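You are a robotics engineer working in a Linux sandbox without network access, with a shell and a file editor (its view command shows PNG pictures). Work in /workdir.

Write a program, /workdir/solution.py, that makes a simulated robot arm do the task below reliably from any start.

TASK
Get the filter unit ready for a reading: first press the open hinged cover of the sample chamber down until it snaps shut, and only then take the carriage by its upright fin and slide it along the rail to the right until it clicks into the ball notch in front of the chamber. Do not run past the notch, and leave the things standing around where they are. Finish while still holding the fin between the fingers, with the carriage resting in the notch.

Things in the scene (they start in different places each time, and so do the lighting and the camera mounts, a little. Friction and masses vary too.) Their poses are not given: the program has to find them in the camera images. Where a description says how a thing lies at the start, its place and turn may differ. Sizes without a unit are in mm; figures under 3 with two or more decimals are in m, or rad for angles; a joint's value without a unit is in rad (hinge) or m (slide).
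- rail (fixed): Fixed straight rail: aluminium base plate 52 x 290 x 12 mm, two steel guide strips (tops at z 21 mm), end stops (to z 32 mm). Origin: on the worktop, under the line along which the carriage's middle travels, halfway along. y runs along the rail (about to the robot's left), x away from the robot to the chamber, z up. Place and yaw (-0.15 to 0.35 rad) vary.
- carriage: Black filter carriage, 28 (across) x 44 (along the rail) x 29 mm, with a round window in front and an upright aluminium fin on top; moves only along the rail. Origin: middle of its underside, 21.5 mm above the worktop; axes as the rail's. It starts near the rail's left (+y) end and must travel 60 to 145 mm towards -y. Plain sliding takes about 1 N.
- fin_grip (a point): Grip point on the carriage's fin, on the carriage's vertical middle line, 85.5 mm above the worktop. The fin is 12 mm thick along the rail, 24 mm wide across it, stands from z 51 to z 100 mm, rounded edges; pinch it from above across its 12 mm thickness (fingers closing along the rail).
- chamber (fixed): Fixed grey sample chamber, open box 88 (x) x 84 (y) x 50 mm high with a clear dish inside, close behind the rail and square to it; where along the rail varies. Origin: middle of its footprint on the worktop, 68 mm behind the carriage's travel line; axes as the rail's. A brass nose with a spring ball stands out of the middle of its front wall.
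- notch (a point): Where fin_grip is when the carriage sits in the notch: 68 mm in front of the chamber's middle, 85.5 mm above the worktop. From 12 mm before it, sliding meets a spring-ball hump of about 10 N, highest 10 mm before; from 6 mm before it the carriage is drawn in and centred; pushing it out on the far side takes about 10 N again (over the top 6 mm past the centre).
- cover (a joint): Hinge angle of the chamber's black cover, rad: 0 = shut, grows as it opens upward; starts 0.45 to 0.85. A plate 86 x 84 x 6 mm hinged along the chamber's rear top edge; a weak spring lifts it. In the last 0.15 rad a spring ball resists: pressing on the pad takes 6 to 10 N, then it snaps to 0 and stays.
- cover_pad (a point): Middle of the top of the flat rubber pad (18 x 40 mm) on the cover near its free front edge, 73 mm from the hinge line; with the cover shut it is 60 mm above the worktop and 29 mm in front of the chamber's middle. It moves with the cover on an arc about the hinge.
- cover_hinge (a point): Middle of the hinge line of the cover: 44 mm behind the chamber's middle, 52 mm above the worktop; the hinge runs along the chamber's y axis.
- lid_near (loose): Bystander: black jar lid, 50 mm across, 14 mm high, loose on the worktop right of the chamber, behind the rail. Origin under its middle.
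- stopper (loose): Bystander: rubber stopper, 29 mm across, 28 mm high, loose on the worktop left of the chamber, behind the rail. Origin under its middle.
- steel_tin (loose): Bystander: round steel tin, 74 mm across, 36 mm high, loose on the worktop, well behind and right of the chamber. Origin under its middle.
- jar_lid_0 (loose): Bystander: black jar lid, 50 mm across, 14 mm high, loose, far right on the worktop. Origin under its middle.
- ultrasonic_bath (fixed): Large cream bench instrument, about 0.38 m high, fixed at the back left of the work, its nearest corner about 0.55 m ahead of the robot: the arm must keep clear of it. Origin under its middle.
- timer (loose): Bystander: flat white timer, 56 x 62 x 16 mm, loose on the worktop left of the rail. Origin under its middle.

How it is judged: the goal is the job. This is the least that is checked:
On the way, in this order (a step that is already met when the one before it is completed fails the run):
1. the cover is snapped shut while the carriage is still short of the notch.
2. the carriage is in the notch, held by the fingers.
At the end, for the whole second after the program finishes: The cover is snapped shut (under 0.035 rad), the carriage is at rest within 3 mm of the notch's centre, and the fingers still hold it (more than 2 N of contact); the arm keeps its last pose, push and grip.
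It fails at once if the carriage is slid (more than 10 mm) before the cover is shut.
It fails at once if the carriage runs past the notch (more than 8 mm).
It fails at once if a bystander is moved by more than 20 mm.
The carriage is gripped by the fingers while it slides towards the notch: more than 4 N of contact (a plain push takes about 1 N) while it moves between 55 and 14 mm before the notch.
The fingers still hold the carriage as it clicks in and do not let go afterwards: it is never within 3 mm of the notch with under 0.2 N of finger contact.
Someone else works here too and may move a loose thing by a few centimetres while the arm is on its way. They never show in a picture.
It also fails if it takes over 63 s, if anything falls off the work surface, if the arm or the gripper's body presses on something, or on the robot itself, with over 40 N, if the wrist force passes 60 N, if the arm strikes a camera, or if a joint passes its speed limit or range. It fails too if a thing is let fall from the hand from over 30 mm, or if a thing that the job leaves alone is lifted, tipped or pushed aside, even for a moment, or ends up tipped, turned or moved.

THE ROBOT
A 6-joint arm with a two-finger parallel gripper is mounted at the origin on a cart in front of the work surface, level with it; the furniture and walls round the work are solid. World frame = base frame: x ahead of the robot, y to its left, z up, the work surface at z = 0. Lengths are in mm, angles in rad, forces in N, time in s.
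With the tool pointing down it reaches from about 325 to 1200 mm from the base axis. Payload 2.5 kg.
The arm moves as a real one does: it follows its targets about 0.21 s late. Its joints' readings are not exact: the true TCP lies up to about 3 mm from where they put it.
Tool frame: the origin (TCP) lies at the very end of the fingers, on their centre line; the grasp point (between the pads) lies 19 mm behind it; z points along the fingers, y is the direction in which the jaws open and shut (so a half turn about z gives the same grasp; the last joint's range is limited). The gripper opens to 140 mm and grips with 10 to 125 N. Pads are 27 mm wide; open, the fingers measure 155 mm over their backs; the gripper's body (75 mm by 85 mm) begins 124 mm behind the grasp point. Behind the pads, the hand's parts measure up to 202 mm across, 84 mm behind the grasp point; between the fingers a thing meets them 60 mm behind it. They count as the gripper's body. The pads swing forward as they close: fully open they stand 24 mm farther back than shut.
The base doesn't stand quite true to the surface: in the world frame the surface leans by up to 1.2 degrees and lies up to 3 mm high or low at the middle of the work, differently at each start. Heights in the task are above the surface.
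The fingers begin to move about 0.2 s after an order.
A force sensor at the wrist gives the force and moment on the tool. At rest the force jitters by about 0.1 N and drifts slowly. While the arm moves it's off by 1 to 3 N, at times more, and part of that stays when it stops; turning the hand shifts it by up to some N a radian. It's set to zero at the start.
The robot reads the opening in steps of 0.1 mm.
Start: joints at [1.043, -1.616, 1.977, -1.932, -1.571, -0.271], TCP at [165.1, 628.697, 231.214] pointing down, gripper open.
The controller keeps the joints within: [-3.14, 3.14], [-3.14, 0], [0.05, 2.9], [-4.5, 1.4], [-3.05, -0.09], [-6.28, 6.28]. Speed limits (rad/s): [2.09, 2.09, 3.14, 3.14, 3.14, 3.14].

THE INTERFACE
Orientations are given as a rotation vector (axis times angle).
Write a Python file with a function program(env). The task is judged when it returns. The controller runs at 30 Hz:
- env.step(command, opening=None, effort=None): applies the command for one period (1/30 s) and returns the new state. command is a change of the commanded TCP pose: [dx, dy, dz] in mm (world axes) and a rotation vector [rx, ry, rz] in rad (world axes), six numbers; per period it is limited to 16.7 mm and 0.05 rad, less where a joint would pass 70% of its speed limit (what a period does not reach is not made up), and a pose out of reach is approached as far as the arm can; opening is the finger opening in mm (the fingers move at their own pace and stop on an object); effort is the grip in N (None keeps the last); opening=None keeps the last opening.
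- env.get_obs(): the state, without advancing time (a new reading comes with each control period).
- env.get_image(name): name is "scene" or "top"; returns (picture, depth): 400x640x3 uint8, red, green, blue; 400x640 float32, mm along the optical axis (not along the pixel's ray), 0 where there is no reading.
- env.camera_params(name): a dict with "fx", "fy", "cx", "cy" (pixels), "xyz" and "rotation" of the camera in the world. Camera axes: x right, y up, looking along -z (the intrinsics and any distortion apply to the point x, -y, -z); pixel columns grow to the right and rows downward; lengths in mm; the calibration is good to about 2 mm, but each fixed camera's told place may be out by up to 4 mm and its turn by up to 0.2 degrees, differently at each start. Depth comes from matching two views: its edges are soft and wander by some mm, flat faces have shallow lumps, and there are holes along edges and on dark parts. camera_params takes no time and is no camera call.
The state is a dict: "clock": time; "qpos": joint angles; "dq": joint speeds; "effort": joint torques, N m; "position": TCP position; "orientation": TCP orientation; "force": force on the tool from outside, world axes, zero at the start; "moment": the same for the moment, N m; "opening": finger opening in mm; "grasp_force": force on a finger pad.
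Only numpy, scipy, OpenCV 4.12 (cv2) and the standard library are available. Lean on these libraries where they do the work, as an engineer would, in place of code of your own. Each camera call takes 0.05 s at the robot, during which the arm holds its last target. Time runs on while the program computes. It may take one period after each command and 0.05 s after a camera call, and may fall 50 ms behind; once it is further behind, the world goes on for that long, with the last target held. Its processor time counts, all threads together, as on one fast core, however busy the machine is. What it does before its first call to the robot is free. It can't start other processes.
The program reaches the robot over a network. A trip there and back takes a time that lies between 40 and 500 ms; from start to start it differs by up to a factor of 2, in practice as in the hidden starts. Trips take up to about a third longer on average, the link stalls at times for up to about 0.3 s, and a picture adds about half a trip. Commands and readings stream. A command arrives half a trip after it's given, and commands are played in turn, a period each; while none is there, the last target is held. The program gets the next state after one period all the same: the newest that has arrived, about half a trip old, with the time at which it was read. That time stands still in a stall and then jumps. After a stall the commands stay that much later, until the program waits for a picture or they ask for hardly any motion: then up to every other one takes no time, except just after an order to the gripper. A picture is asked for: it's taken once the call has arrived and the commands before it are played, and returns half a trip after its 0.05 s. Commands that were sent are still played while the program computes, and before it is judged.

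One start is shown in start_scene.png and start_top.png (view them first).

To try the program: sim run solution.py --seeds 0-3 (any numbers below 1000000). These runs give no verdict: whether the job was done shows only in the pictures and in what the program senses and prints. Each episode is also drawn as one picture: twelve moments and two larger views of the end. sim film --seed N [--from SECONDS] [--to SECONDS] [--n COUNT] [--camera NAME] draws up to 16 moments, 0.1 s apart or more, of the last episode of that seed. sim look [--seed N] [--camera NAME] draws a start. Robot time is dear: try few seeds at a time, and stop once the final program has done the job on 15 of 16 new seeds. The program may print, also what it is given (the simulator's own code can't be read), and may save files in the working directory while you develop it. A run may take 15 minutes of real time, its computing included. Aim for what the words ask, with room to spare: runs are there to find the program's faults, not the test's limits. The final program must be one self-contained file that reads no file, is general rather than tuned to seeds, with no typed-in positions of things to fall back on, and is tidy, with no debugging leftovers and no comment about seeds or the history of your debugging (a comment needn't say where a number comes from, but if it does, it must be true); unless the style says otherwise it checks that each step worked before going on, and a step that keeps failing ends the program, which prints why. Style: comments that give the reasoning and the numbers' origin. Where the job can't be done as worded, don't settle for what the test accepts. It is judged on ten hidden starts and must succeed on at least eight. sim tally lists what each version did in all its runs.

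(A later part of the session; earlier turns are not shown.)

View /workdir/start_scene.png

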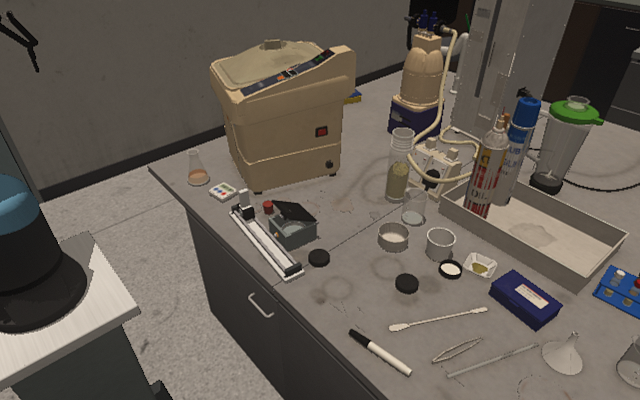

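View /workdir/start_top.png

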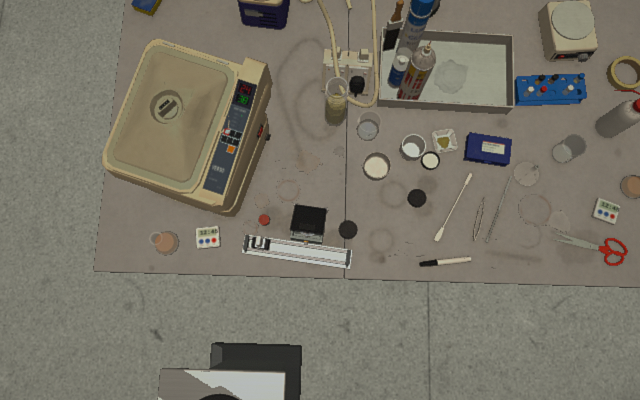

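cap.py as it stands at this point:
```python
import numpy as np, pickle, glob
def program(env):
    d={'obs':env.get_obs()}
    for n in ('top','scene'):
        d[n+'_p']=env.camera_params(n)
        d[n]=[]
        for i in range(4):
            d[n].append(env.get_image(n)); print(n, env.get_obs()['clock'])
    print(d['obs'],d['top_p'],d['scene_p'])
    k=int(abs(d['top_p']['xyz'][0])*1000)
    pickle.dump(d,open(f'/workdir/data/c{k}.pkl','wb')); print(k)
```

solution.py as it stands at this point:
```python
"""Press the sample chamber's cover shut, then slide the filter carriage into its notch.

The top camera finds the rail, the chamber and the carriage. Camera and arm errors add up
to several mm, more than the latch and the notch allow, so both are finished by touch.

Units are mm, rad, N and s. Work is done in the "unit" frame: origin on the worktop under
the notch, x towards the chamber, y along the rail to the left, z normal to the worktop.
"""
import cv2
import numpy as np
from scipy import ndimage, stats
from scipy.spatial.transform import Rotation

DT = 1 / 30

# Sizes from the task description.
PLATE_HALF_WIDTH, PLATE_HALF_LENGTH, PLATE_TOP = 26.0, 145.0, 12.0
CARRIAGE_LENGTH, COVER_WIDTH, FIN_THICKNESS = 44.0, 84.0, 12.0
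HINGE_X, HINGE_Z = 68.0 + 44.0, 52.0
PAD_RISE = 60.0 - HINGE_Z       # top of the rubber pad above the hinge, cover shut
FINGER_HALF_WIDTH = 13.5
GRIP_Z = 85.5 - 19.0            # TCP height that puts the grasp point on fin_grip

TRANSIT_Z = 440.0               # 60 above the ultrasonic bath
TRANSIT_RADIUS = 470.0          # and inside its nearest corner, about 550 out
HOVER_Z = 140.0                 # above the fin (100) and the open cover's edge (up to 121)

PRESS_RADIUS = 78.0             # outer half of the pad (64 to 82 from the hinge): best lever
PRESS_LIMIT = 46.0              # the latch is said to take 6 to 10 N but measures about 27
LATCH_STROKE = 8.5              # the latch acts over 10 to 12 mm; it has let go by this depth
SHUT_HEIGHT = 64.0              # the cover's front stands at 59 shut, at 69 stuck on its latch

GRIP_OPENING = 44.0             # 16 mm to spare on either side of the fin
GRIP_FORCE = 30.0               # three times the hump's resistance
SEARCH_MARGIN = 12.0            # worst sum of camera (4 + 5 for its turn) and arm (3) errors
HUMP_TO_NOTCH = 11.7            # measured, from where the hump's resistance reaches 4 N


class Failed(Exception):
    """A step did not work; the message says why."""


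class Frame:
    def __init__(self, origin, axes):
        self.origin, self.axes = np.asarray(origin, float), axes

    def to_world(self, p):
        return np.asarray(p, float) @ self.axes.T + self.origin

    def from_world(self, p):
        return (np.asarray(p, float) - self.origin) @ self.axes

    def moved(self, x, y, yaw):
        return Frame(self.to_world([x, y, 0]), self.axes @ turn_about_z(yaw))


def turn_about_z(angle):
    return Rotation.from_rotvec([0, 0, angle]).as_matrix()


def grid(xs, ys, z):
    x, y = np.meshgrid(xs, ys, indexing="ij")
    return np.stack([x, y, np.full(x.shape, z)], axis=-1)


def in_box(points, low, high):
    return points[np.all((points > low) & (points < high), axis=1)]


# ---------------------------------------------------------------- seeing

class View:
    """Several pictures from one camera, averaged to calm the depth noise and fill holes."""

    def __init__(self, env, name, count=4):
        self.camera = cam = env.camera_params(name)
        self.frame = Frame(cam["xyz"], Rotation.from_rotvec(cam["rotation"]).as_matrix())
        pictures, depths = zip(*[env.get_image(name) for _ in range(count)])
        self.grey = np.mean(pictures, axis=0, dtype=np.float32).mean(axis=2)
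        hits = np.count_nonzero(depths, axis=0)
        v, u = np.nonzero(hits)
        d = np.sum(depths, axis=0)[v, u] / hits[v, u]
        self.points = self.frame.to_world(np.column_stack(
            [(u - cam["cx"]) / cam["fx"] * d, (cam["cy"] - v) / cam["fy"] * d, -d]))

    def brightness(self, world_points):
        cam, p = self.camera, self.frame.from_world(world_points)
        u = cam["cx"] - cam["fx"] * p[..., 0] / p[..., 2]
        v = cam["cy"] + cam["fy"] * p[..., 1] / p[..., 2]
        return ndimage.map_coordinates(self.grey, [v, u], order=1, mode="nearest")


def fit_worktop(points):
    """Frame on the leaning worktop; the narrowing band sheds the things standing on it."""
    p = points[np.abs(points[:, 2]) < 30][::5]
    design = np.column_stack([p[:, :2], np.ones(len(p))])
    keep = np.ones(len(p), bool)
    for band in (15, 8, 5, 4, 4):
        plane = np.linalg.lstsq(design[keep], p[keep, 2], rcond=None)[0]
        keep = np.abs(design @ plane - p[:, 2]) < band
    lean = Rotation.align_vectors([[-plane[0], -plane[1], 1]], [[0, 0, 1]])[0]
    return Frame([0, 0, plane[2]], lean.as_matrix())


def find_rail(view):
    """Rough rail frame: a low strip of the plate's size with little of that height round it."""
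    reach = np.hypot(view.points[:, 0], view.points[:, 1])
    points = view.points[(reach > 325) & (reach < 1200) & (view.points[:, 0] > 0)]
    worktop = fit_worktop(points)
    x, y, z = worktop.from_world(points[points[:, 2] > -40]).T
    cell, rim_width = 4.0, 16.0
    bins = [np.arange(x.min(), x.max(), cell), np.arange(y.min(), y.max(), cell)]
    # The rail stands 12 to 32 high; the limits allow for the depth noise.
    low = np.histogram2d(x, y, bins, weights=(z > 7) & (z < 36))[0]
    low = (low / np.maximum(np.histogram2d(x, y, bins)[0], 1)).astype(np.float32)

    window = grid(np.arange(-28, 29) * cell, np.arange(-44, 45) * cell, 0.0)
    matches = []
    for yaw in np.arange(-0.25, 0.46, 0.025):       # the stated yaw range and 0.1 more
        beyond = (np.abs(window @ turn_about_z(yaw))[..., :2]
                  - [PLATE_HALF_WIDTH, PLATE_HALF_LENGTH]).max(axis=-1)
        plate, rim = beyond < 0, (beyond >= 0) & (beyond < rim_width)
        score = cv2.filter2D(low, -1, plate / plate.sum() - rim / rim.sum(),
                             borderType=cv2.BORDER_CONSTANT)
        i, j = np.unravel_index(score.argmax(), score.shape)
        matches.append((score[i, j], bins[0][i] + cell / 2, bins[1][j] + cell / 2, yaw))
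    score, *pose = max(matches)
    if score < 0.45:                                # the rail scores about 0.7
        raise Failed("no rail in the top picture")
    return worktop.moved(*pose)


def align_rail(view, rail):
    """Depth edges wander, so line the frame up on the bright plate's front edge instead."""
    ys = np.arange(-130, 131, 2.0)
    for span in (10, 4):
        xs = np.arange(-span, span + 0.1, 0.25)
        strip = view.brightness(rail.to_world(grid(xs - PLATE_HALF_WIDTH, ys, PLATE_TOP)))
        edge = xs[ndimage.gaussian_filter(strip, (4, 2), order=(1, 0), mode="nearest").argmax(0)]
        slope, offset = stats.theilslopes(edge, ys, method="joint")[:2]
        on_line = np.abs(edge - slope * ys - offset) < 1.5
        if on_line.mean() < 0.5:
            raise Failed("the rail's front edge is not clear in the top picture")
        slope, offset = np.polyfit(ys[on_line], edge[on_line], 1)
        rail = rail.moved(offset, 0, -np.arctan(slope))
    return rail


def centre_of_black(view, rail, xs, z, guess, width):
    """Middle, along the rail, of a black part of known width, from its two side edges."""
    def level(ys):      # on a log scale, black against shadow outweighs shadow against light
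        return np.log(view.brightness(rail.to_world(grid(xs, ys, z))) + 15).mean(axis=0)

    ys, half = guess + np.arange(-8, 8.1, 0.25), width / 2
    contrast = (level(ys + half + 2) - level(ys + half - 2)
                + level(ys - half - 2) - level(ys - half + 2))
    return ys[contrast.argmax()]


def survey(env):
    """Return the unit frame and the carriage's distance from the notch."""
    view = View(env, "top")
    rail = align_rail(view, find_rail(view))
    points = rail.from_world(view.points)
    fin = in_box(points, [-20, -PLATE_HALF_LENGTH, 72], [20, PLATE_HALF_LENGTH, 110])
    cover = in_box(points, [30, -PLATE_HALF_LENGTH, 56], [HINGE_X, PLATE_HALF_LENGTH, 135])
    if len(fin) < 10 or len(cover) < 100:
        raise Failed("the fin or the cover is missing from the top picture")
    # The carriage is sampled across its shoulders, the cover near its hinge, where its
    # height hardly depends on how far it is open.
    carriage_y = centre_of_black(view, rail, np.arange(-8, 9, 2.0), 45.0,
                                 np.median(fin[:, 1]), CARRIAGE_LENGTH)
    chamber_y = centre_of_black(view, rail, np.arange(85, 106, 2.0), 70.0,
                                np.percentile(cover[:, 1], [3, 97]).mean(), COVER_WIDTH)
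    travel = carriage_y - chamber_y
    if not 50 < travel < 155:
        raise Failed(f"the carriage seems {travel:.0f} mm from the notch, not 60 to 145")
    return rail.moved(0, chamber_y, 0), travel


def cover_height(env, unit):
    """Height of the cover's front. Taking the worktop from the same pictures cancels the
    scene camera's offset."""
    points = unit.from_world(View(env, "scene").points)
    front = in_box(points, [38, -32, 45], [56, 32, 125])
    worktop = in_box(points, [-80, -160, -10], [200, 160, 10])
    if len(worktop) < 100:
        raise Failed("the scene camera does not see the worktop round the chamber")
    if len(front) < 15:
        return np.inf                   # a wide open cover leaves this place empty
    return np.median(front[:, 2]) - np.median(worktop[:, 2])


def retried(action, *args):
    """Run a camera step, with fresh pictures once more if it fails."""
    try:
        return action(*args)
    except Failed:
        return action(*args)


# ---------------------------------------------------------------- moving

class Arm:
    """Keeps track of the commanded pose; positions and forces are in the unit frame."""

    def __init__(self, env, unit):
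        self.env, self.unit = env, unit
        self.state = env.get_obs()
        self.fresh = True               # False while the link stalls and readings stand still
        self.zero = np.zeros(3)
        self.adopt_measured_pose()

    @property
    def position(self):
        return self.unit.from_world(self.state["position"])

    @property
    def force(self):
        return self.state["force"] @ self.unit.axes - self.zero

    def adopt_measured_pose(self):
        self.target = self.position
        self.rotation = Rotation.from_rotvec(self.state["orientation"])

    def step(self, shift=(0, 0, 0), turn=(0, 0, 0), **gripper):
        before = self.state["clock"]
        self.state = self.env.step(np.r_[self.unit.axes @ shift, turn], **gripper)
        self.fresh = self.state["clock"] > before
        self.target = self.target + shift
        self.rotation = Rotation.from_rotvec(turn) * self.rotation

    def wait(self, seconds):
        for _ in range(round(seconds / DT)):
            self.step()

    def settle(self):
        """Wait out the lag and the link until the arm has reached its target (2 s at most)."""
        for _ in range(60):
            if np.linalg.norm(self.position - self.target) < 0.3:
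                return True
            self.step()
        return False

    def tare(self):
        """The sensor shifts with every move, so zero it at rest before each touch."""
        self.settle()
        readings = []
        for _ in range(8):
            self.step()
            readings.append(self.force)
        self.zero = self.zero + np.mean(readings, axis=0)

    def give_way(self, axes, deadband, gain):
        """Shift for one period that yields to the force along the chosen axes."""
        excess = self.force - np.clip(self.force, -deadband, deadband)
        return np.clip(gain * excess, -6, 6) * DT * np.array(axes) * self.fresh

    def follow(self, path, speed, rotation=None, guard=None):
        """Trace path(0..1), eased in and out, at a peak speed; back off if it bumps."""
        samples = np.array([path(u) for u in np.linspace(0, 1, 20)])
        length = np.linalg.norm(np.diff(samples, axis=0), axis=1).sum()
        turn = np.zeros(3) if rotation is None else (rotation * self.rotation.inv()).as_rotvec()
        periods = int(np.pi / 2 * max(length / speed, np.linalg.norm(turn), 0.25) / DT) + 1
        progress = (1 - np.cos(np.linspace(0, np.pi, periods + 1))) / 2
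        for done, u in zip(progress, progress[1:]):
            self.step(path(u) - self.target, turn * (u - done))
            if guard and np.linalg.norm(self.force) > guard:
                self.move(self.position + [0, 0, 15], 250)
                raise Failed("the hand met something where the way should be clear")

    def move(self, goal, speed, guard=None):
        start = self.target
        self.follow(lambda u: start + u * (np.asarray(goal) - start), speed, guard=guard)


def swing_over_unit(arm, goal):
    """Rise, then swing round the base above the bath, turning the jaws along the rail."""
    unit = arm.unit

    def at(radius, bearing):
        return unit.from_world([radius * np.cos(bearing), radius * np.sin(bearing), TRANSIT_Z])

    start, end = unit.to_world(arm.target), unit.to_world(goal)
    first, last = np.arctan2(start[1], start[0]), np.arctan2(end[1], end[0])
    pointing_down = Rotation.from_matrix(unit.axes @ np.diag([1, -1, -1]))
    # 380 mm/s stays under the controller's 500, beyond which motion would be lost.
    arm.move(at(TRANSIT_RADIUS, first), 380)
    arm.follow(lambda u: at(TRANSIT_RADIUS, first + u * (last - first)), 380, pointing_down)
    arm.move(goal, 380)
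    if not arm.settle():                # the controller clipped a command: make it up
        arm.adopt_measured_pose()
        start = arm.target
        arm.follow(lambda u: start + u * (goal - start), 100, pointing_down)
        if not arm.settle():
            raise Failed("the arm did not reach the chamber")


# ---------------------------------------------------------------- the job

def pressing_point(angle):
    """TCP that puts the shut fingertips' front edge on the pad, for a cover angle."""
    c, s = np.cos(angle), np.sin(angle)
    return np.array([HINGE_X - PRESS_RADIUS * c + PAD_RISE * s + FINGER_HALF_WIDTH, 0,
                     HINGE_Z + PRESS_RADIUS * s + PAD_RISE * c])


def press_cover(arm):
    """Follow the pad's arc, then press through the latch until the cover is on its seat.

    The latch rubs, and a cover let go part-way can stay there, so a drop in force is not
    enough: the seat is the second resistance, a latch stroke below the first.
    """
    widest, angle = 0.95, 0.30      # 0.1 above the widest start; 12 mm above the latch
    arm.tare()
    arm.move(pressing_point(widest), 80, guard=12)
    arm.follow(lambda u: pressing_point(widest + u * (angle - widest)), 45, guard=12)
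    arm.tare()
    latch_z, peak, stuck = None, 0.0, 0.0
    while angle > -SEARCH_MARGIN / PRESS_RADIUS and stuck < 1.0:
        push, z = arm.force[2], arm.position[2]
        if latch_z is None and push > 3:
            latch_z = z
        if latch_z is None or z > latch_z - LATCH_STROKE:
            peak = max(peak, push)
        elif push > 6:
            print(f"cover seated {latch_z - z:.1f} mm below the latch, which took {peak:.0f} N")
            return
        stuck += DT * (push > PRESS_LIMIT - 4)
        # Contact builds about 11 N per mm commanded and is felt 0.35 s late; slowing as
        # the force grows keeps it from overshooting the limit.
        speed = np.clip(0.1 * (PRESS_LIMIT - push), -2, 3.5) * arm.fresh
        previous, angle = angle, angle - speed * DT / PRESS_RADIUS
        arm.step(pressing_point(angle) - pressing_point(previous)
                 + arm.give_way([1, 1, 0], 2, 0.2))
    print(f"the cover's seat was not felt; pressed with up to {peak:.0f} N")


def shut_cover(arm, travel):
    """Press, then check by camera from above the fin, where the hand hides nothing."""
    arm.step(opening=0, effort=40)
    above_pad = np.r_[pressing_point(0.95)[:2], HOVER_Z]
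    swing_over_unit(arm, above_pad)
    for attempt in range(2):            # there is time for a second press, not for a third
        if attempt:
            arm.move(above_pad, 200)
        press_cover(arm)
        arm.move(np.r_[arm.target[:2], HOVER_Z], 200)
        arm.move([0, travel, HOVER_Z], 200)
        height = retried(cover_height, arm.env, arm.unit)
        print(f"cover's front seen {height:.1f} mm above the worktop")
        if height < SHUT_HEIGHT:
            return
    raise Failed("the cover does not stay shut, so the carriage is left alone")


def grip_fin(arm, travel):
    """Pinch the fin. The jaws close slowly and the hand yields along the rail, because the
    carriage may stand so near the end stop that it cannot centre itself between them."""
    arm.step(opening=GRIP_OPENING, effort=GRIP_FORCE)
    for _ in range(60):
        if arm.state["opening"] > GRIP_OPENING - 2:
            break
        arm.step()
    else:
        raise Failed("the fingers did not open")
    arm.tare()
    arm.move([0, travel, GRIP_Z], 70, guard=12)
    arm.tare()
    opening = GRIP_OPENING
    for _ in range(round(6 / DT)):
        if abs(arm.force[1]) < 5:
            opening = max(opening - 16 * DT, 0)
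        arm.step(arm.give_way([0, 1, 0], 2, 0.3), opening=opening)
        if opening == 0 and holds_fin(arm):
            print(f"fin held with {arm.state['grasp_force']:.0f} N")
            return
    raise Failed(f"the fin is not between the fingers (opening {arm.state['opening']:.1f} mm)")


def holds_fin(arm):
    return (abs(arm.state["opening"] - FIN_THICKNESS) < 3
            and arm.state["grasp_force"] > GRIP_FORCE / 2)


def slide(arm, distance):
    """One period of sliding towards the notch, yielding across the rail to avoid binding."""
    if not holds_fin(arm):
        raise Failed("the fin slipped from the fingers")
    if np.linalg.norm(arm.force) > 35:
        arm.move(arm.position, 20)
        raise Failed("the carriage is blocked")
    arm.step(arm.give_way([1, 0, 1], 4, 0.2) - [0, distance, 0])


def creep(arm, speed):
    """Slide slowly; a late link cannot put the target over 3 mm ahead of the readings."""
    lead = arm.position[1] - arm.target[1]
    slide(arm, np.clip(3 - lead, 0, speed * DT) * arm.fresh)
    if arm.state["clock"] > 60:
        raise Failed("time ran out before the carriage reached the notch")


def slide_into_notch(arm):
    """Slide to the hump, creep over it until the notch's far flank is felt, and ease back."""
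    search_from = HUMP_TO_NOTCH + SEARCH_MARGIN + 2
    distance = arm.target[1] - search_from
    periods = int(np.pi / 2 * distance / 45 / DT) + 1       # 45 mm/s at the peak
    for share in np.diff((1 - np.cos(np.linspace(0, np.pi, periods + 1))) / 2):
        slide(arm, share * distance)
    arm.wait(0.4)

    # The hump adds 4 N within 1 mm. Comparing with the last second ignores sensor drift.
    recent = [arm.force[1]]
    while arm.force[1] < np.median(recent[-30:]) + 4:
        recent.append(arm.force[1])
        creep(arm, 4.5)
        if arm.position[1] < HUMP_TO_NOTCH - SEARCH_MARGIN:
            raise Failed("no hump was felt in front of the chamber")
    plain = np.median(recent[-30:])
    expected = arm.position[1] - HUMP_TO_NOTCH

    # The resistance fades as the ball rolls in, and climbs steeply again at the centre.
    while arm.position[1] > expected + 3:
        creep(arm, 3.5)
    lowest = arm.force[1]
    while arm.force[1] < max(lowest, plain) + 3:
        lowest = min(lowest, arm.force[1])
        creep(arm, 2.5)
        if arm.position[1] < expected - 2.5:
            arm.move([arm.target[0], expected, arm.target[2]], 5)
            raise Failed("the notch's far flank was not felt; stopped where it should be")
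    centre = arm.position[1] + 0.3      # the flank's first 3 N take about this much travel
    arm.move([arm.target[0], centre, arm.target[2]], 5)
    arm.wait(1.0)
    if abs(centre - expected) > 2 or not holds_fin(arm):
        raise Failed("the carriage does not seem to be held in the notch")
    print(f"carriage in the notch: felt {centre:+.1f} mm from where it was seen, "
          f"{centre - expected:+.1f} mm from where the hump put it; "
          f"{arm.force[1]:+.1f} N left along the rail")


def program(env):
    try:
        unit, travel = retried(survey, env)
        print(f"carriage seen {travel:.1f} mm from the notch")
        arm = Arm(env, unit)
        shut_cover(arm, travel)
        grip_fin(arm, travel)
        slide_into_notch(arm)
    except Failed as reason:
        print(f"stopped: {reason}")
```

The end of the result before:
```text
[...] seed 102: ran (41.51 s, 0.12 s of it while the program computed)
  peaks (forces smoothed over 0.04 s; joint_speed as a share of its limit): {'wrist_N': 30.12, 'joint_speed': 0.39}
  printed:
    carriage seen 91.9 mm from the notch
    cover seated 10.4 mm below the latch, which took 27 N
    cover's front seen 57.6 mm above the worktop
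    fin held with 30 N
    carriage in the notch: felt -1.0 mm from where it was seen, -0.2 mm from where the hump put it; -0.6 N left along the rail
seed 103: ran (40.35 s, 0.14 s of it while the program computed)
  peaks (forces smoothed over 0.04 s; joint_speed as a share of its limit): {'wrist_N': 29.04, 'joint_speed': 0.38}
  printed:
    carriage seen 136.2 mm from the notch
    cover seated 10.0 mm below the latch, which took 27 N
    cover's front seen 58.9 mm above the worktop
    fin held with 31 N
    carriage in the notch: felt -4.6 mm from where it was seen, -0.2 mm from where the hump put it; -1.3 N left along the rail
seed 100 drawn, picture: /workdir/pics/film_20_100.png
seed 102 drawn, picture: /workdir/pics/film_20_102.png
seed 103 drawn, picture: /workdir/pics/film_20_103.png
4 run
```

```bash
cd /workdir; sim run cap.py --seeds 101 | tail -2; f=$(ls -t data/c*.pkl | head -1); cat > t4.py <<'E'
import pickle,sys,numpy as np,cv2
import solution as S
class Env:
    def __init__(s,d): s.d=d; s.i=0
    def camera_params(s,n): return s.d[n+'_p']
    def get_image(s,n): s.i+=1; return s.d[n][s.i%4]
if __name__=='__main__':
    d=pickle.load(open(sys.argv[1],'rb')); v=S.View(Env(d),'top'); rail=S.align_rail(v,S.find_rail(v)); print(rail.origin,rail.axes[:,0])
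    p=rail.from_world(v.points); c=S.in_box(p,[30,-145,56],[112,145,135]); print(np.histogram(c[:,1],np.arange(-145,146,10))[0])
    cv2.imwrite('pics/a.png',cv2.resize(d['top'][0][0][120:320,170:450,::-1],None,fx=4,fy=4))
E
python3 t4.py $f
```

View /workdir/pics/a.png

```text
    268336
1 run
[ 507.76877333 -181.81818232   -4.93669987] [0.98932405 0.14459173 0.01819773]
[ 0  0  0  0  0  0  0  0  0  0  0 11 81 82 84 90 87 81 79 73 11  0  0  0
  0  0  0 20 68]
```

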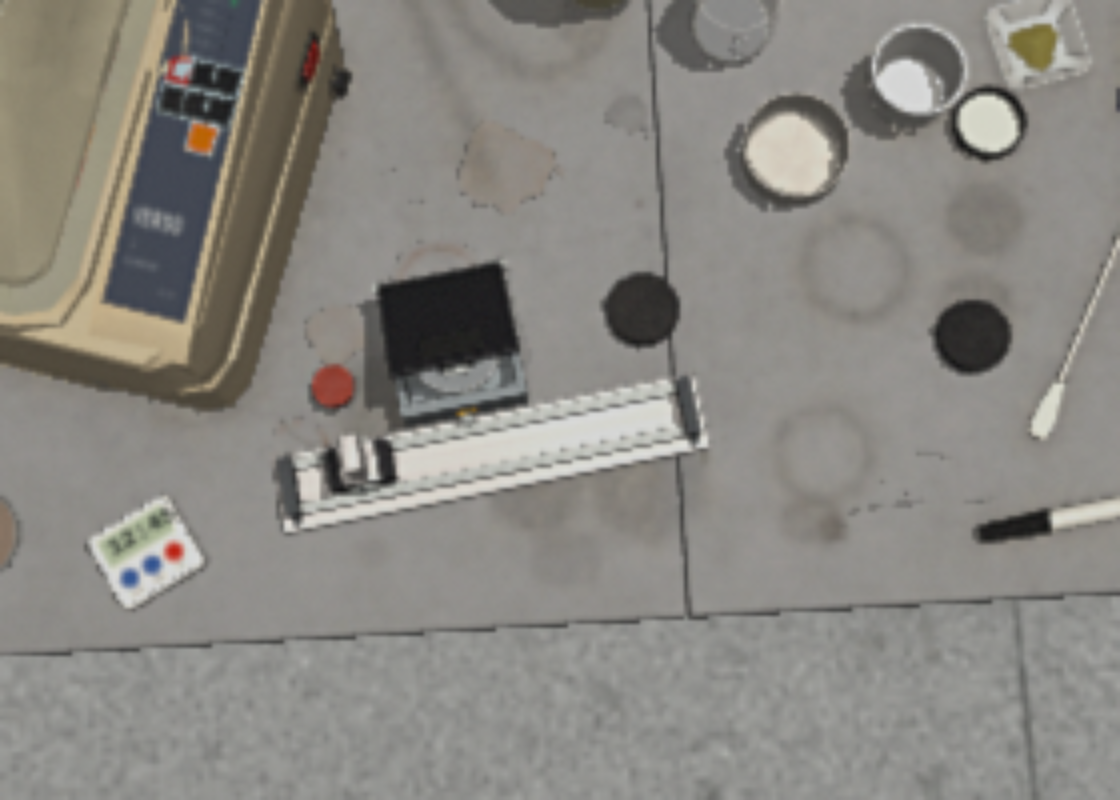

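```bash
cd /workdir; python3 - <<'E'
s=open('solution.py').read()
i=s.index("    cover = in_box(points, [30"); j=s.index("    travel = carriage_y")
s=s[:i]+'''    if len(fin) < 10:
        raise Failed("no fin on the rail in the top picture")
    # Sample the carriage across its black shoulders.
    carriage_y = centre_of_black(view, rail, np.arange(-8, 9, 2.0), 45.0,
                                 np.median(fin[:, 1]), CARRIAGE_LENGTH)
    # The cover is the tall thing behind the rail and right of the carriage. The bath's
    # flank can be close on the left, so keep only a cover's width round the median.
    tall = in_box(points, [30, -PLATE_HALF_LENGTH, 56], [HINGE_X, carriage_y - 5, 135])[:, 1]
    if len(tall) < 100:
        raise Failed("no cover behind the rail in the top picture")
    cover = tall[np.abs(tall - np.median(tall)) < COVER_WIDTH / 2 + 10]
    # Sample the cover near its hinge, where its height depends least on how far it is open.
    chamber_y = centre_of_black(view, rail, np.arange(85, 106, 2.0), 70.0,
                                np.percentile(cover, [3, 97]).mean(), COVER_WIDTH)
'''+s[j:]
open('solution.py','w').write(s)
E
cat > t5.py <<'E'
from t4 import *
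import glob
for f in sorted(glob.glob('data/c*.pkl')):
    d=pickle.load(open(f,'rb')); U,t=S.survey(Env(d))
    p=np.vstack([U.from_world(S.View(Env(d),n).points) for n in ('scene',)])-[0,t,0]
    out=[]
    for z in range(135,400,50):
        q=p[(p[:,2]>z)&(p[:,2]<z+50)&(p[:,1]>0)]; r=np.hypot(q[:,0],q[:,1]); k=np.argsort(r)[3]; out.append((z,q[k,:2].round().astype(int).tolist()))
    print(f,round(t,1),U.to_world([0,t,0]).round(),out)
E
python3 t5.py; sim run solution.py --seeds 101
```

```text
data/c268336.pkl 74.4 [495. -94.  -6.] [(135, [65, 67]), (185, [54, 61]), (235, [46, 57]), (285, [44, 60]), (335, [164, 12]), (385, [-153, 728])]
data/c286931.pkl 94.5 [ 495. -153.   -4.] [(135, [79, 119]), (185, [65, 114]), (235, [55, 111]), (285, [52, 116]), (335, [170, 72]), (385, [-155, 793])]
data/c290691.pkl 100.0 [ 485. -152.   -1.] [(135, [64, 129]), (185, [64, 120]), (235, [44, 118]), (285, [41, 123]), (335, [155, 100]), (385, [781, 3])]
data/c294184.pkl 84.5 [ 487. -118.    2.] [(135, [45, 108]), (185, [39, 96]), (235, [42, 87]), (285, [25, 97]), (335, [160, 80]), (385, [-340, 698])]
data/c312825.pkl 85.6 [ 538. -232.    7.] [(135, [47, 195]), (185, [22, 192]), (235, [31, 181]), (285, [44, 179]), (335, [93, 182]), (385, [702, 104])]
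data/c332536.pkl 113.0 [ 518. -190.    1.] [(135, [34, 166]), (185, [7, 164]), (235, [18, 152]), (285, [17, 153]), (335, [105, 148]), (385, [728, 48])]
data/c337407.pkl 107.8 [ 448. -160.    2.] [(135, [142, 98]), (185, [123, 105]), (235, [114, 102]), (285, [115, 103]), (335, [240, 27]), (385, [29, 796])]
seed 101: ran (37.68 s, 0.12 s of it while the program computed)
  peaks (forces smoothed over 0.04 s; joint_speed as a share of its limit): {'wrist_N': 29.23, 'joint_speed': 0.38}
  printed:
    carriage seen 74.4 mm from the notch
    cover seated 10.4 mm below the latch, which took 28 N
    cover's front seen 59.4 mm above the worktop
    fin held with 29 N
    carriage in the notch: felt +0.7 mm from where it was seen, -0.1 mm from where the hump put it; -0.2 N left along the rail
seed 101 drawn, picture: /workdir/pics/film_22_101.png
1 run
```

```bash
cd /workdir; python3 - <<'E'
s=open('solution.py').read()
s=s.replace('''FINGER_HALF_WIDTH = 13.5
GRIP_Z = 85.5 - 19.0            # TCP height that puts the grasp point on fin_grip
''','''FINGER_HALF_WIDTH, TCP_BEYOND_GRASP, FIN_GRIP_Z = 13.5, 19.0, 85.5

# The bath can stand within 75 mm of the fin. Leaning the hand 0.2 rad back towards the
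# robot, about the rail, keeps the pads flat on the fin and takes the hand's body and the
# wrist 30 mm or more farther from the bath. Columns: the tool's axes in the unit frame.
HAND = Rotation.from_rotvec([0, -0.2, 0]).as_matrix() @ np.diag([1, -1, -1])
''')
s=s.replace("pointing_down = Rotation.from_matrix(unit.axes @ np.diag([1, -1, -1]))","attitude = Rotation.from_matrix(unit.axes @ HAND)").replace("pointing_down","attitude")
s=s.replace('''    return np.array([HINGE_X - PRESS_RADIUS * c + PAD_RISE * s + FINGER_HALF_WIDTH, 0,
                     HINGE_Z + PRESS_RADIUS * s + PAD_RISE * c])
''','''    on_pad = [HINGE_X - PRESS_RADIUS * c + PAD_RISE * s, 0,
              HINGE_Z + PRESS_RADIUS * s + PAD_RISE * c]
    return on_pad + FINGER_HALF_WIDTH * HAND[:, 0]
''')
s=s.replace("arm.move([0, travel, GRIP_Z], 70, guard=12)","arm.move([0, travel, FIN_GRIP_Z] + TCP_BEYOND_GRASP * HAND[:, 2], 70, guard=12)")
open('solution.py','w').write(s)
E
sim run solution.py --seeds 101; sim run solution.py --seeds 1
```

```text
seed 101: ran (37.93 s, 0.12 s of it while the program computed)
  peaks (forces smoothed over 0.04 s; joint_speed as a share of its limit): {'wrist_N': 24.36, 'joint_speed': 0.42}
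  printed:
    carriage seen 74.4 mm from the notch
    cover seated 10.8 mm below the latch, which took 24 N
    cover's front seen 59.6 mm above the worktop
    fin held with 29 N
    carriage in the notch: felt +0.9 mm from where it was seen, -0.2 mm from where the hump put it; -0.4 N left along the rail
seed 101 drawn, picture: /workdir/pics/film_23_101.png
1 run
seed 1: ran (40.19 s, 0.13 s of it while the program computed)
  peaks (forces smoothed over 0.04 s; joint_speed as a share of its limit): {'wrist_N': 27.96, 'joint_speed': 0.42}
  printed:
    carriage seen 107.8 mm from the notch
    cover seated 11.2 mm below the latch, which took 25 N
    cover's front seen 60.2 mm above the worktop
    fin held with 29 N
    carriage in the notch: felt -4.1 mm from where it was seen, -0.2 mm from where the hump put it; -2.0 N left along the rail
seed 1 drawn, picture: /workdir/pics/film_24_1.png
1 run
```

View /workdir/pics/film_23_101.png

```bash
cd /workdir; sim run solution.py --seeds 2000-2007 | grep -v drawn
```

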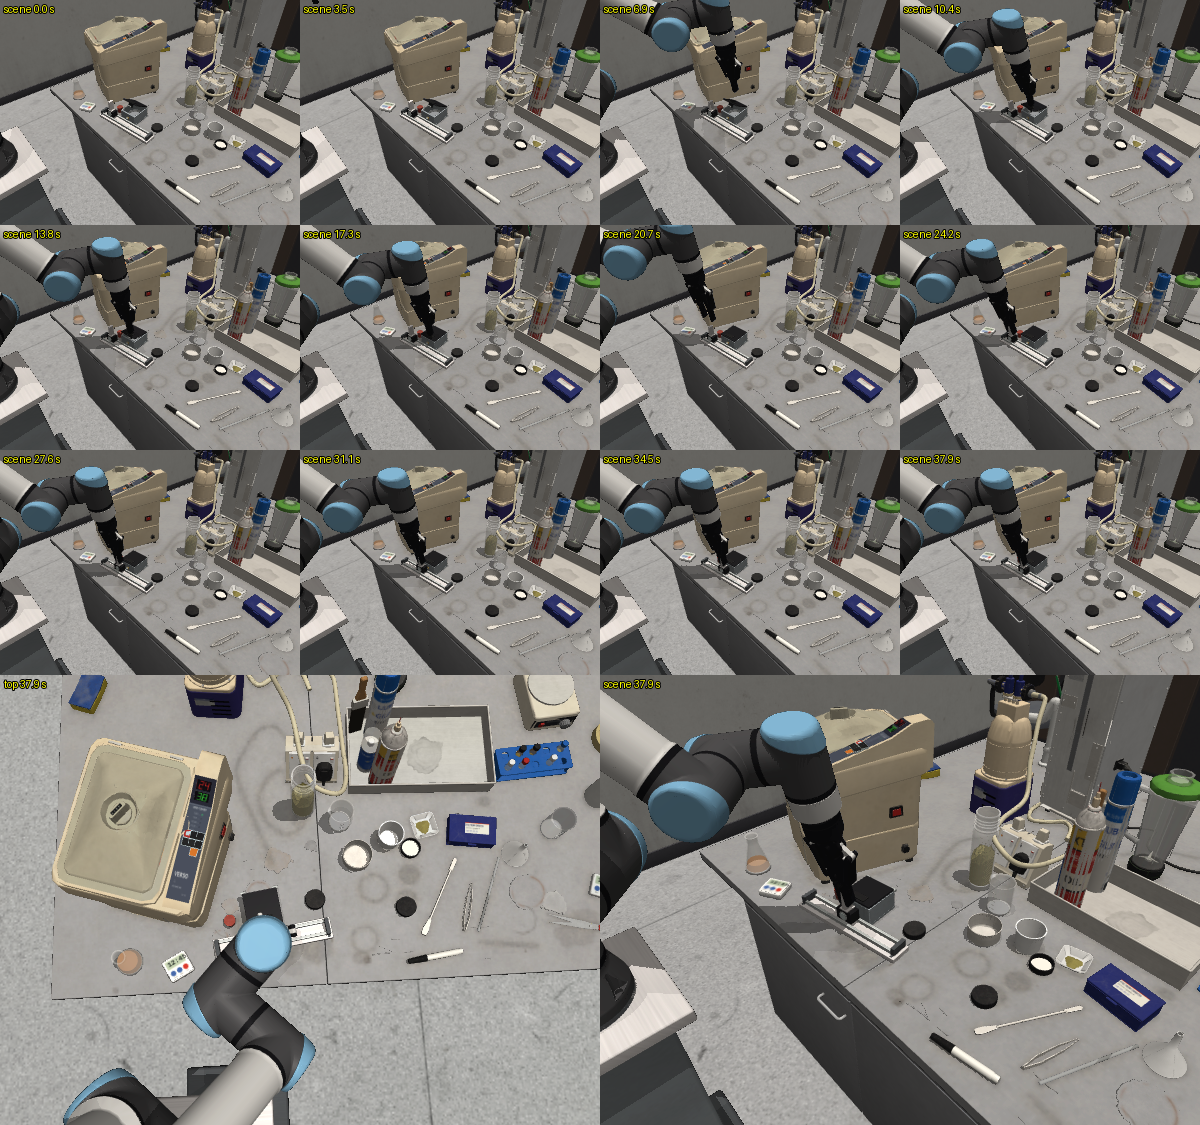

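```text
seed 2000: ran (41.66 s, 0.14 s of it while the program computed)
  peaks (forces smoothed over 0.04 s; joint_speed as a share of its limit): {'wrist_N': 29.5, 'joint_speed': 0.42}
  printed:
    carriage seen 118.1 mm from the notch
    cover seated 10.9 mm below the latch, which took 27 N
    cover's front seen 58.6 mm above the worktop
    fin held with 29 N
    carriage in the notch: felt -2.1 mm from where it was seen, -0.1 mm from where the hump put it; -0.3 N left along the rail
seed 2001: ran (43.11 s, 0.13 s of it while the program computed)
  peaks (forces smoothed over 0.04 s; joint_speed as a share of its limit): {'wrist_N': 28.07, 'joint_speed': 0.42}
  printed:
    carriage seen 117.8 mm from the notch
    cover seated 11.1 mm below the latch, which took 25 N
    cover's front seen 59.0 mm above the worktop
    fin held with 29 N
    carriage in the notch: felt -4.0 mm from where it was seen, -0.2 mm from where the hump put it; -1.3 N left along the rail
seed 2002: ran (41.63 s, 0.13 s of it while the program computed)
  peaks (forces smoothed over 0.04 s; joint_speed as a share of its limit): {'wrist_N': 28.68, 'joint_speed': 0.41}
  printed:
    carriage seen 132.4 mm from the notch
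    cover seated 10.8 mm below the latch, which took 27 N
    cover's front seen 58.8 mm above the worktop
    fin held with 29 N
    carriage in the notch: felt -3.3 mm from where it was seen, -0.1 mm from where the hump put it; -1.1 N left along the rail
seed 2003: ran (42.55 s, 0.12 s of it while the program computed)
  peaks (forces smoothed over 0.04 s; joint_speed as a share of its limit): {'wrist_N': 25.79, 'joint_speed': 0.42}
  printed:
    carriage seen 125.1 mm from the notch
    cover seated 11.4 mm below the latch, which took 24 N
    cover's front seen 57.1 mm above the worktop
    fin held with 30 N
    carriage in the notch: felt -0.5 mm from where it was seen, -0.1 mm from where the hump put it; -1.1 N left along the rail
seed 2004: ran (40.79 s, 0.12 s of it while the program computed)
  peaks (forces smoothed over 0.04 s; joint_speed as a share of its limit): {'wrist_N': 23.93, 'joint_speed': 0.42}
  printed:
    carriage seen 120.1 mm from the notch
    cover seated 11.0 mm below the latch, which took 23 N
    cover's front seen 59.8 mm above the worktop
    fin held with 29 N
    carriage in the notch: felt -0.1 mm from where it was seen, -0.1 mm from where the hump put it; -2.2 N left along the rail
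seed 2005: ran (40.08 s, 0.11 s of it while the program computed)
  peaks (forces smoothed over 0.04 s; joint_speed as a share of its limit): {'wrist_N': 29.38, 'joint_speed': 0.43}
  printed:
    carriage seen 91.8 mm from the notch
    cover seated 11.1 mm below the latch, which took 26 N
    cover's front seen 57.9 mm above the worktop
    fin held with 29 N
    carriage in the notch: felt -1.2 mm from where it was seen, -0.2 mm from where the hump put it; -1.9 N left along the rail
seed 2006: ran (37.9 s, 0.12 s of it while the program computed)
  peaks (forces smoothed over 0.04 s; joint_speed as a share of its limit): {'wrist_N': 31.52, 'joint_speed': 0.42}
  printed:
    carriage seen 84.5 mm from the notch
    cover seated 10.1 mm below the latch, which took 29 N
    cover's front seen 58.0 mm above the worktop
    fin held with 29 N
    carriage in the notch: felt +0.3 mm from where it was seen, -0.1 mm from where the hump put it; -0.4 N left along the rail
seed 2007: ran (38.96 s, 0.13 s of it while the program computed)
  peaks (forces smoothed over 0.04 s; joint_speed as a share of its limit): {'wrist_N': 27.03, 'joint_speed': 0.43}
  printed:
    carriage seen 100.8 mm from the notch
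    cover seated 10.6 mm below the latch, which took 25 N
    cover's front seen 58.3 mm above the worktop
    fin held with 29 N
    carriage in the notch: felt -0.3 mm from where it was seen, -0.2 mm from where the hump put it; -1.2 N left along the rail
8 run
```

```bash
cd /workdir; sim run solution.py --seeds 2008-2015 | grep -v drawn; sim tally; python3 - <<'E'
import cv2,glob,numpy as np
t=[]
for s in range(2000,2016):
    im=cv2.imread(glob.glob(f'pics/film_*_{s}.png')[0]); t.append(cv2.resize(im[820:1010,740:990],None,fx=1.8,fy=1.8,interpolation=cv2.INTER_CUBIC))
cv2.imwrite('pics/a.png',np.vstack([np.hstack(t[i:i+4]) for i in range(0,16,4)]))
E
sed -n 14,40p solution.py
```

View /workdir/pics/a.png

```text
seed 2008: ran (38.13 s, 0.13 s of it while the program computed)
  peaks (forces smoothed over 0.04 s; joint_speed as a share of its limit): {'wrist_N': 28.03, 'joint_speed': 0.41}
  printed:
    carriage seen 74.5 mm from the notch
    cover seated 11.6 mm below the latch, which took 26 N
    cover's front seen 57.3 mm above the worktop
    fin held with 29 N
    carriage in the notch: felt +4.3 mm from where it was seen, -0.0 mm from where the hump put it; +0.0 N left along the rail
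seed 2009: ran (40.78 s, 0.13 s of it while the program computed)
  peaks (forces smoothed over 0.04 s; joint_speed as a share of its limit): {'wrist_N': 26.19, 'joint_speed': 0.42}
  printed:
    carriage seen 113.1 mm from the notch
    cover seated 11.4 mm below the latch, which took 25 N
    cover's front seen 57.0 mm above the worktop
    fin held with 29 N
    carriage in the notch: felt -3.0 mm from where it was seen, -0.2 mm from where the hump put it; -0.5 N left along the rail
seed 2010: ran (38.98 s, 0.14 s of it while the program computed)
  peaks (forces smoothed over 0.04 s; joint_speed as a share of its limit): {'wrist_N': 28.36, 'joint_speed': 0.42}
  printed:
    carriage seen 112.1 mm from the notch
    cover seated 11.1 mm below the latch, which took 27 N
    cover's front seen 59.1 mm above the worktop
    fin held with 29 N
    carriage in the notch: felt -2.0 mm from where it was seen, -0.1 mm from where the hump put it; -0.7 N left along the rail
seed 2011: ran (40.81 s, 0.12 s of it while the program computed)
  peaks (forces smoothed over 0.04 s; joint_speed as a share of its limit): {'wrist_N': 27.69, 'joint_speed': 0.42}
  printed:
    carriage seen 119.5 mm from the notch
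    cover seated 11.2 mm below the latch, which took 25 N
    cover's front seen 57.8 mm above the worktop
    fin held with 29 N
    carriage in the notch: felt +1.5 mm from where it was seen, -0.0 mm from where the hump put it; -0.4 N left along the rail
seed 2012: ran (37.92 s, 0.12 s of it while the program computed)
  peaks (forces smoothed over 0.04 s; joint_speed as a share of its limit): {'wrist_N': 26.81, 'joint_speed': 0.41}
  printed:
    carriage seen 85.1 mm from the notch
    cover seated 11.4 mm below the latch, which took 26 N
    cover's front seen 60.1 mm above the worktop
    fin held with 29 N
    carriage in the notch: felt +3.5 mm from where it was seen, -0.2 mm from where the hump put it; -0.4 N left along the rail
seed 2013: ran (34.95 s, 0.11 s of it while the program computed)
  peaks (forces smoothed over 0.04 s; joint_speed as a share of its limit): {'wrist_N': 29.23, 'joint_speed': 0.42}
  printed:
    carriage seen 90.9 mm from the notch
    cover seated 10.5 mm below the latch, which took 28 N
    cover's front seen 60.0 mm above the worktop
    fin held with 30 N
    carriage in the notch: felt +7.2 mm from where it was seen, -0.1 mm from where the hump put it; -2.5 N left along the rail
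seed 2014: ran (35.23 s, 0.11 s of it while the program computed)
  peaks (forces smoothed over 0.04 s; joint_speed as a share of its limit): {'wrist_N': 26.36, 'joint_speed': 0.42}
  printed:
    carriage seen 70.3 mm from the notch
    cover seated 11.0 mm below the latch, which took 25 N
    cover's front seen 59.4 mm above the worktop
    fin held with 29 N
    carriage in the notch: felt +6.8 mm from where it was seen, -0.1 mm from where the hump put it; -1.3 N left along the rail
seed 2015: ran (38.77 s, 0.13 s of it while the program computed)
  peaks (forces smoothed over 0.04 s; joint_speed as a share of its limit): {'wrist_N': 24.28, 'joint_speed': 0.42}
  printed:
    carriage seen 120.2 mm from the notch
    cover seated 10.5 mm below the latch, which took 23 N
    cover's front seen 59.0 mm above the worktop
    fin held with 29 N
    carriage in the notch: felt +3.3 mm from where it was seen, -0.1 mm from where the hump put it; -1.3 N left along the rail
8 run
version 1, cap.py: 7 runs, on seeds 0-5,101; peak wrist force 0 N, highest fall 0 mm, largest shift of a thing to be left alone 0 mm
version 2, exp.py: 2 runs, on seeds 0-1; peak wrist force 52 N, highest fall 0 mm, largest shift of a thing to be left alone 0 mm
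version 3, exp2.py: 1 runs, on seeds 1; peak wrist force 34 N, highest fall 0 mm, largest shift of a thing to be left alone 0 mm
version 4, expA.py: 1 runs, on seeds 1; peak wrist force 28 N, highest fall 0 mm, largest shift of a thing to be left alone 0 mm
version 5, expB.py: 1 runs, on seeds 1; peak wrist force 42 N, highest fall 0 mm, largest shift of a thing to be left alone 0 mm
version 6, dev.py: 4 runs, on seeds 0-3; peak wrist force 30 N, highest fall 0 mm, largest shift of a thing to be left alone 0 mm
version 7, retry.py: 1 runs, on seeds 4; peak wrist force 28 N, highest fall 0 mm, largest shift of a thing to be left alone 0 mm
version 8, solution.py: 4 runs, on seeds 100-103; peak wrist force 30 N, highest fall 0 mm, largest shift of a thing to be left alone 0 mm
version 9, solution.py: 1 runs, on seeds 101; peak wrist force 29 N, highest fall 0 mm, largest shift of a thing to be left alone 0 mm
version 10, solution.py as it stands: 18 runs, on seeds 1,101,2000-2015; peak wrist force 32 N, highest fall 0 mm, largest shift of a thing to be left alone 0 mm
DT = 1 / 30

# Sizes from the task description.
PLATE_HALF_WIDTH, PLATE_HALF_LENGTH, PLATE_TOP = 26.0, 145.0, 12.0
CARRIAGE_LENGTH, COVER_WIDTH, FIN_THICKNESS = 44.0, 84.0, 12.0
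HINGE_X, HINGE_Z = 68.0 + 44.0, 52.0
PAD_RISE = 60.0 - HINGE_Z       # top of the rubber pad above the hinge, cover shut
FINGER_HALF_WIDTH, TCP_BEYOND_GRASP, FIN_GRIP_Z = 13.5, 19.0, 85.5

# The bath can stand within 75 mm of the fin. Leaning the hand 0.2 rad back towards the
# robot, about the rail, keeps the pads flat on the fin and takes the hand's body and the
# wrist 30 mm or more farther from the bath. Columns: the tool's axes in the unit frame.
HAND = Rotation.from_rotvec([0, -0.2, 0]).as_matrix() @ np.diag([1, -1, -1])

TRANSIT_Z = 440.0               # 60 above the ultrasonic bath
TRANSIT_RADIUS = 470.0          # and inside its nearest corner, about 550 out
HOVER_Z = 140.0                 # above the fin (100) and the open cover's edge (up to 121)

PRESS_RADIUS = 78.0             # outer half of the pad (64 to 82 from the hinge): best lever
PRESS_LIMIT = 46.0              # the latch is said to take 6 to 10 N but measures about 27
LATCH_STROKE = 8.5              # the latch acts over 10 to 12 mm; it has let go by this depth
SHUT_HEIGHT = 64.0              # the cover's front stands at 59 shut, at 69 stuck on its latch

GRIP_OPENING = 44.0             # 16 mm to spare on either side of the fin
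GRIP_FORCE = 30.0               # three times the hump's resistance
SEARCH_MARGIN = 12.0            # worst sum of camera (4 + 5 for its turn) and arm (3) errors
HUMP_TO_NOTCH = 11.7            # measured, from where the hump's resistance reaches 4 N
```

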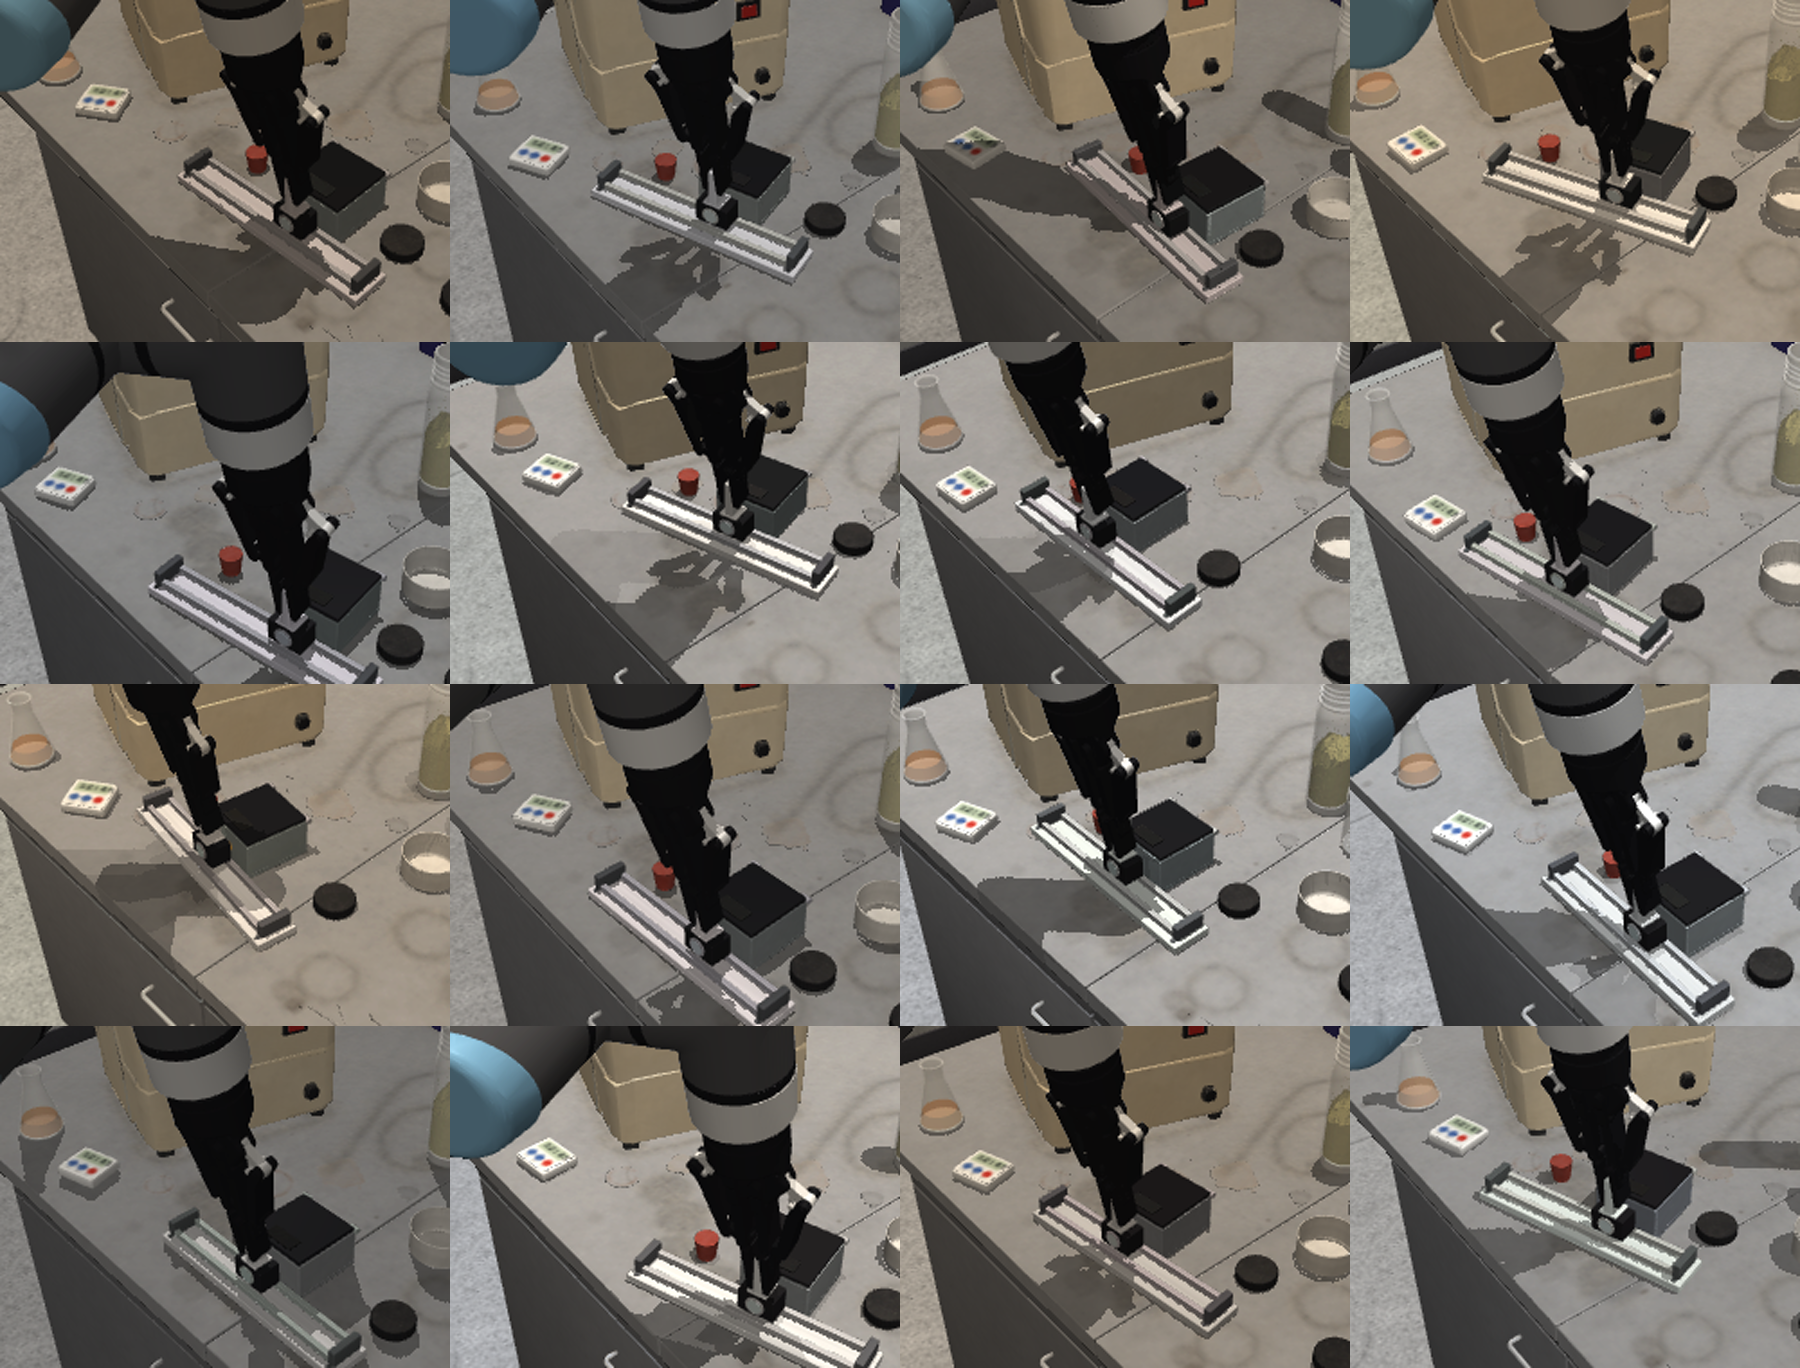

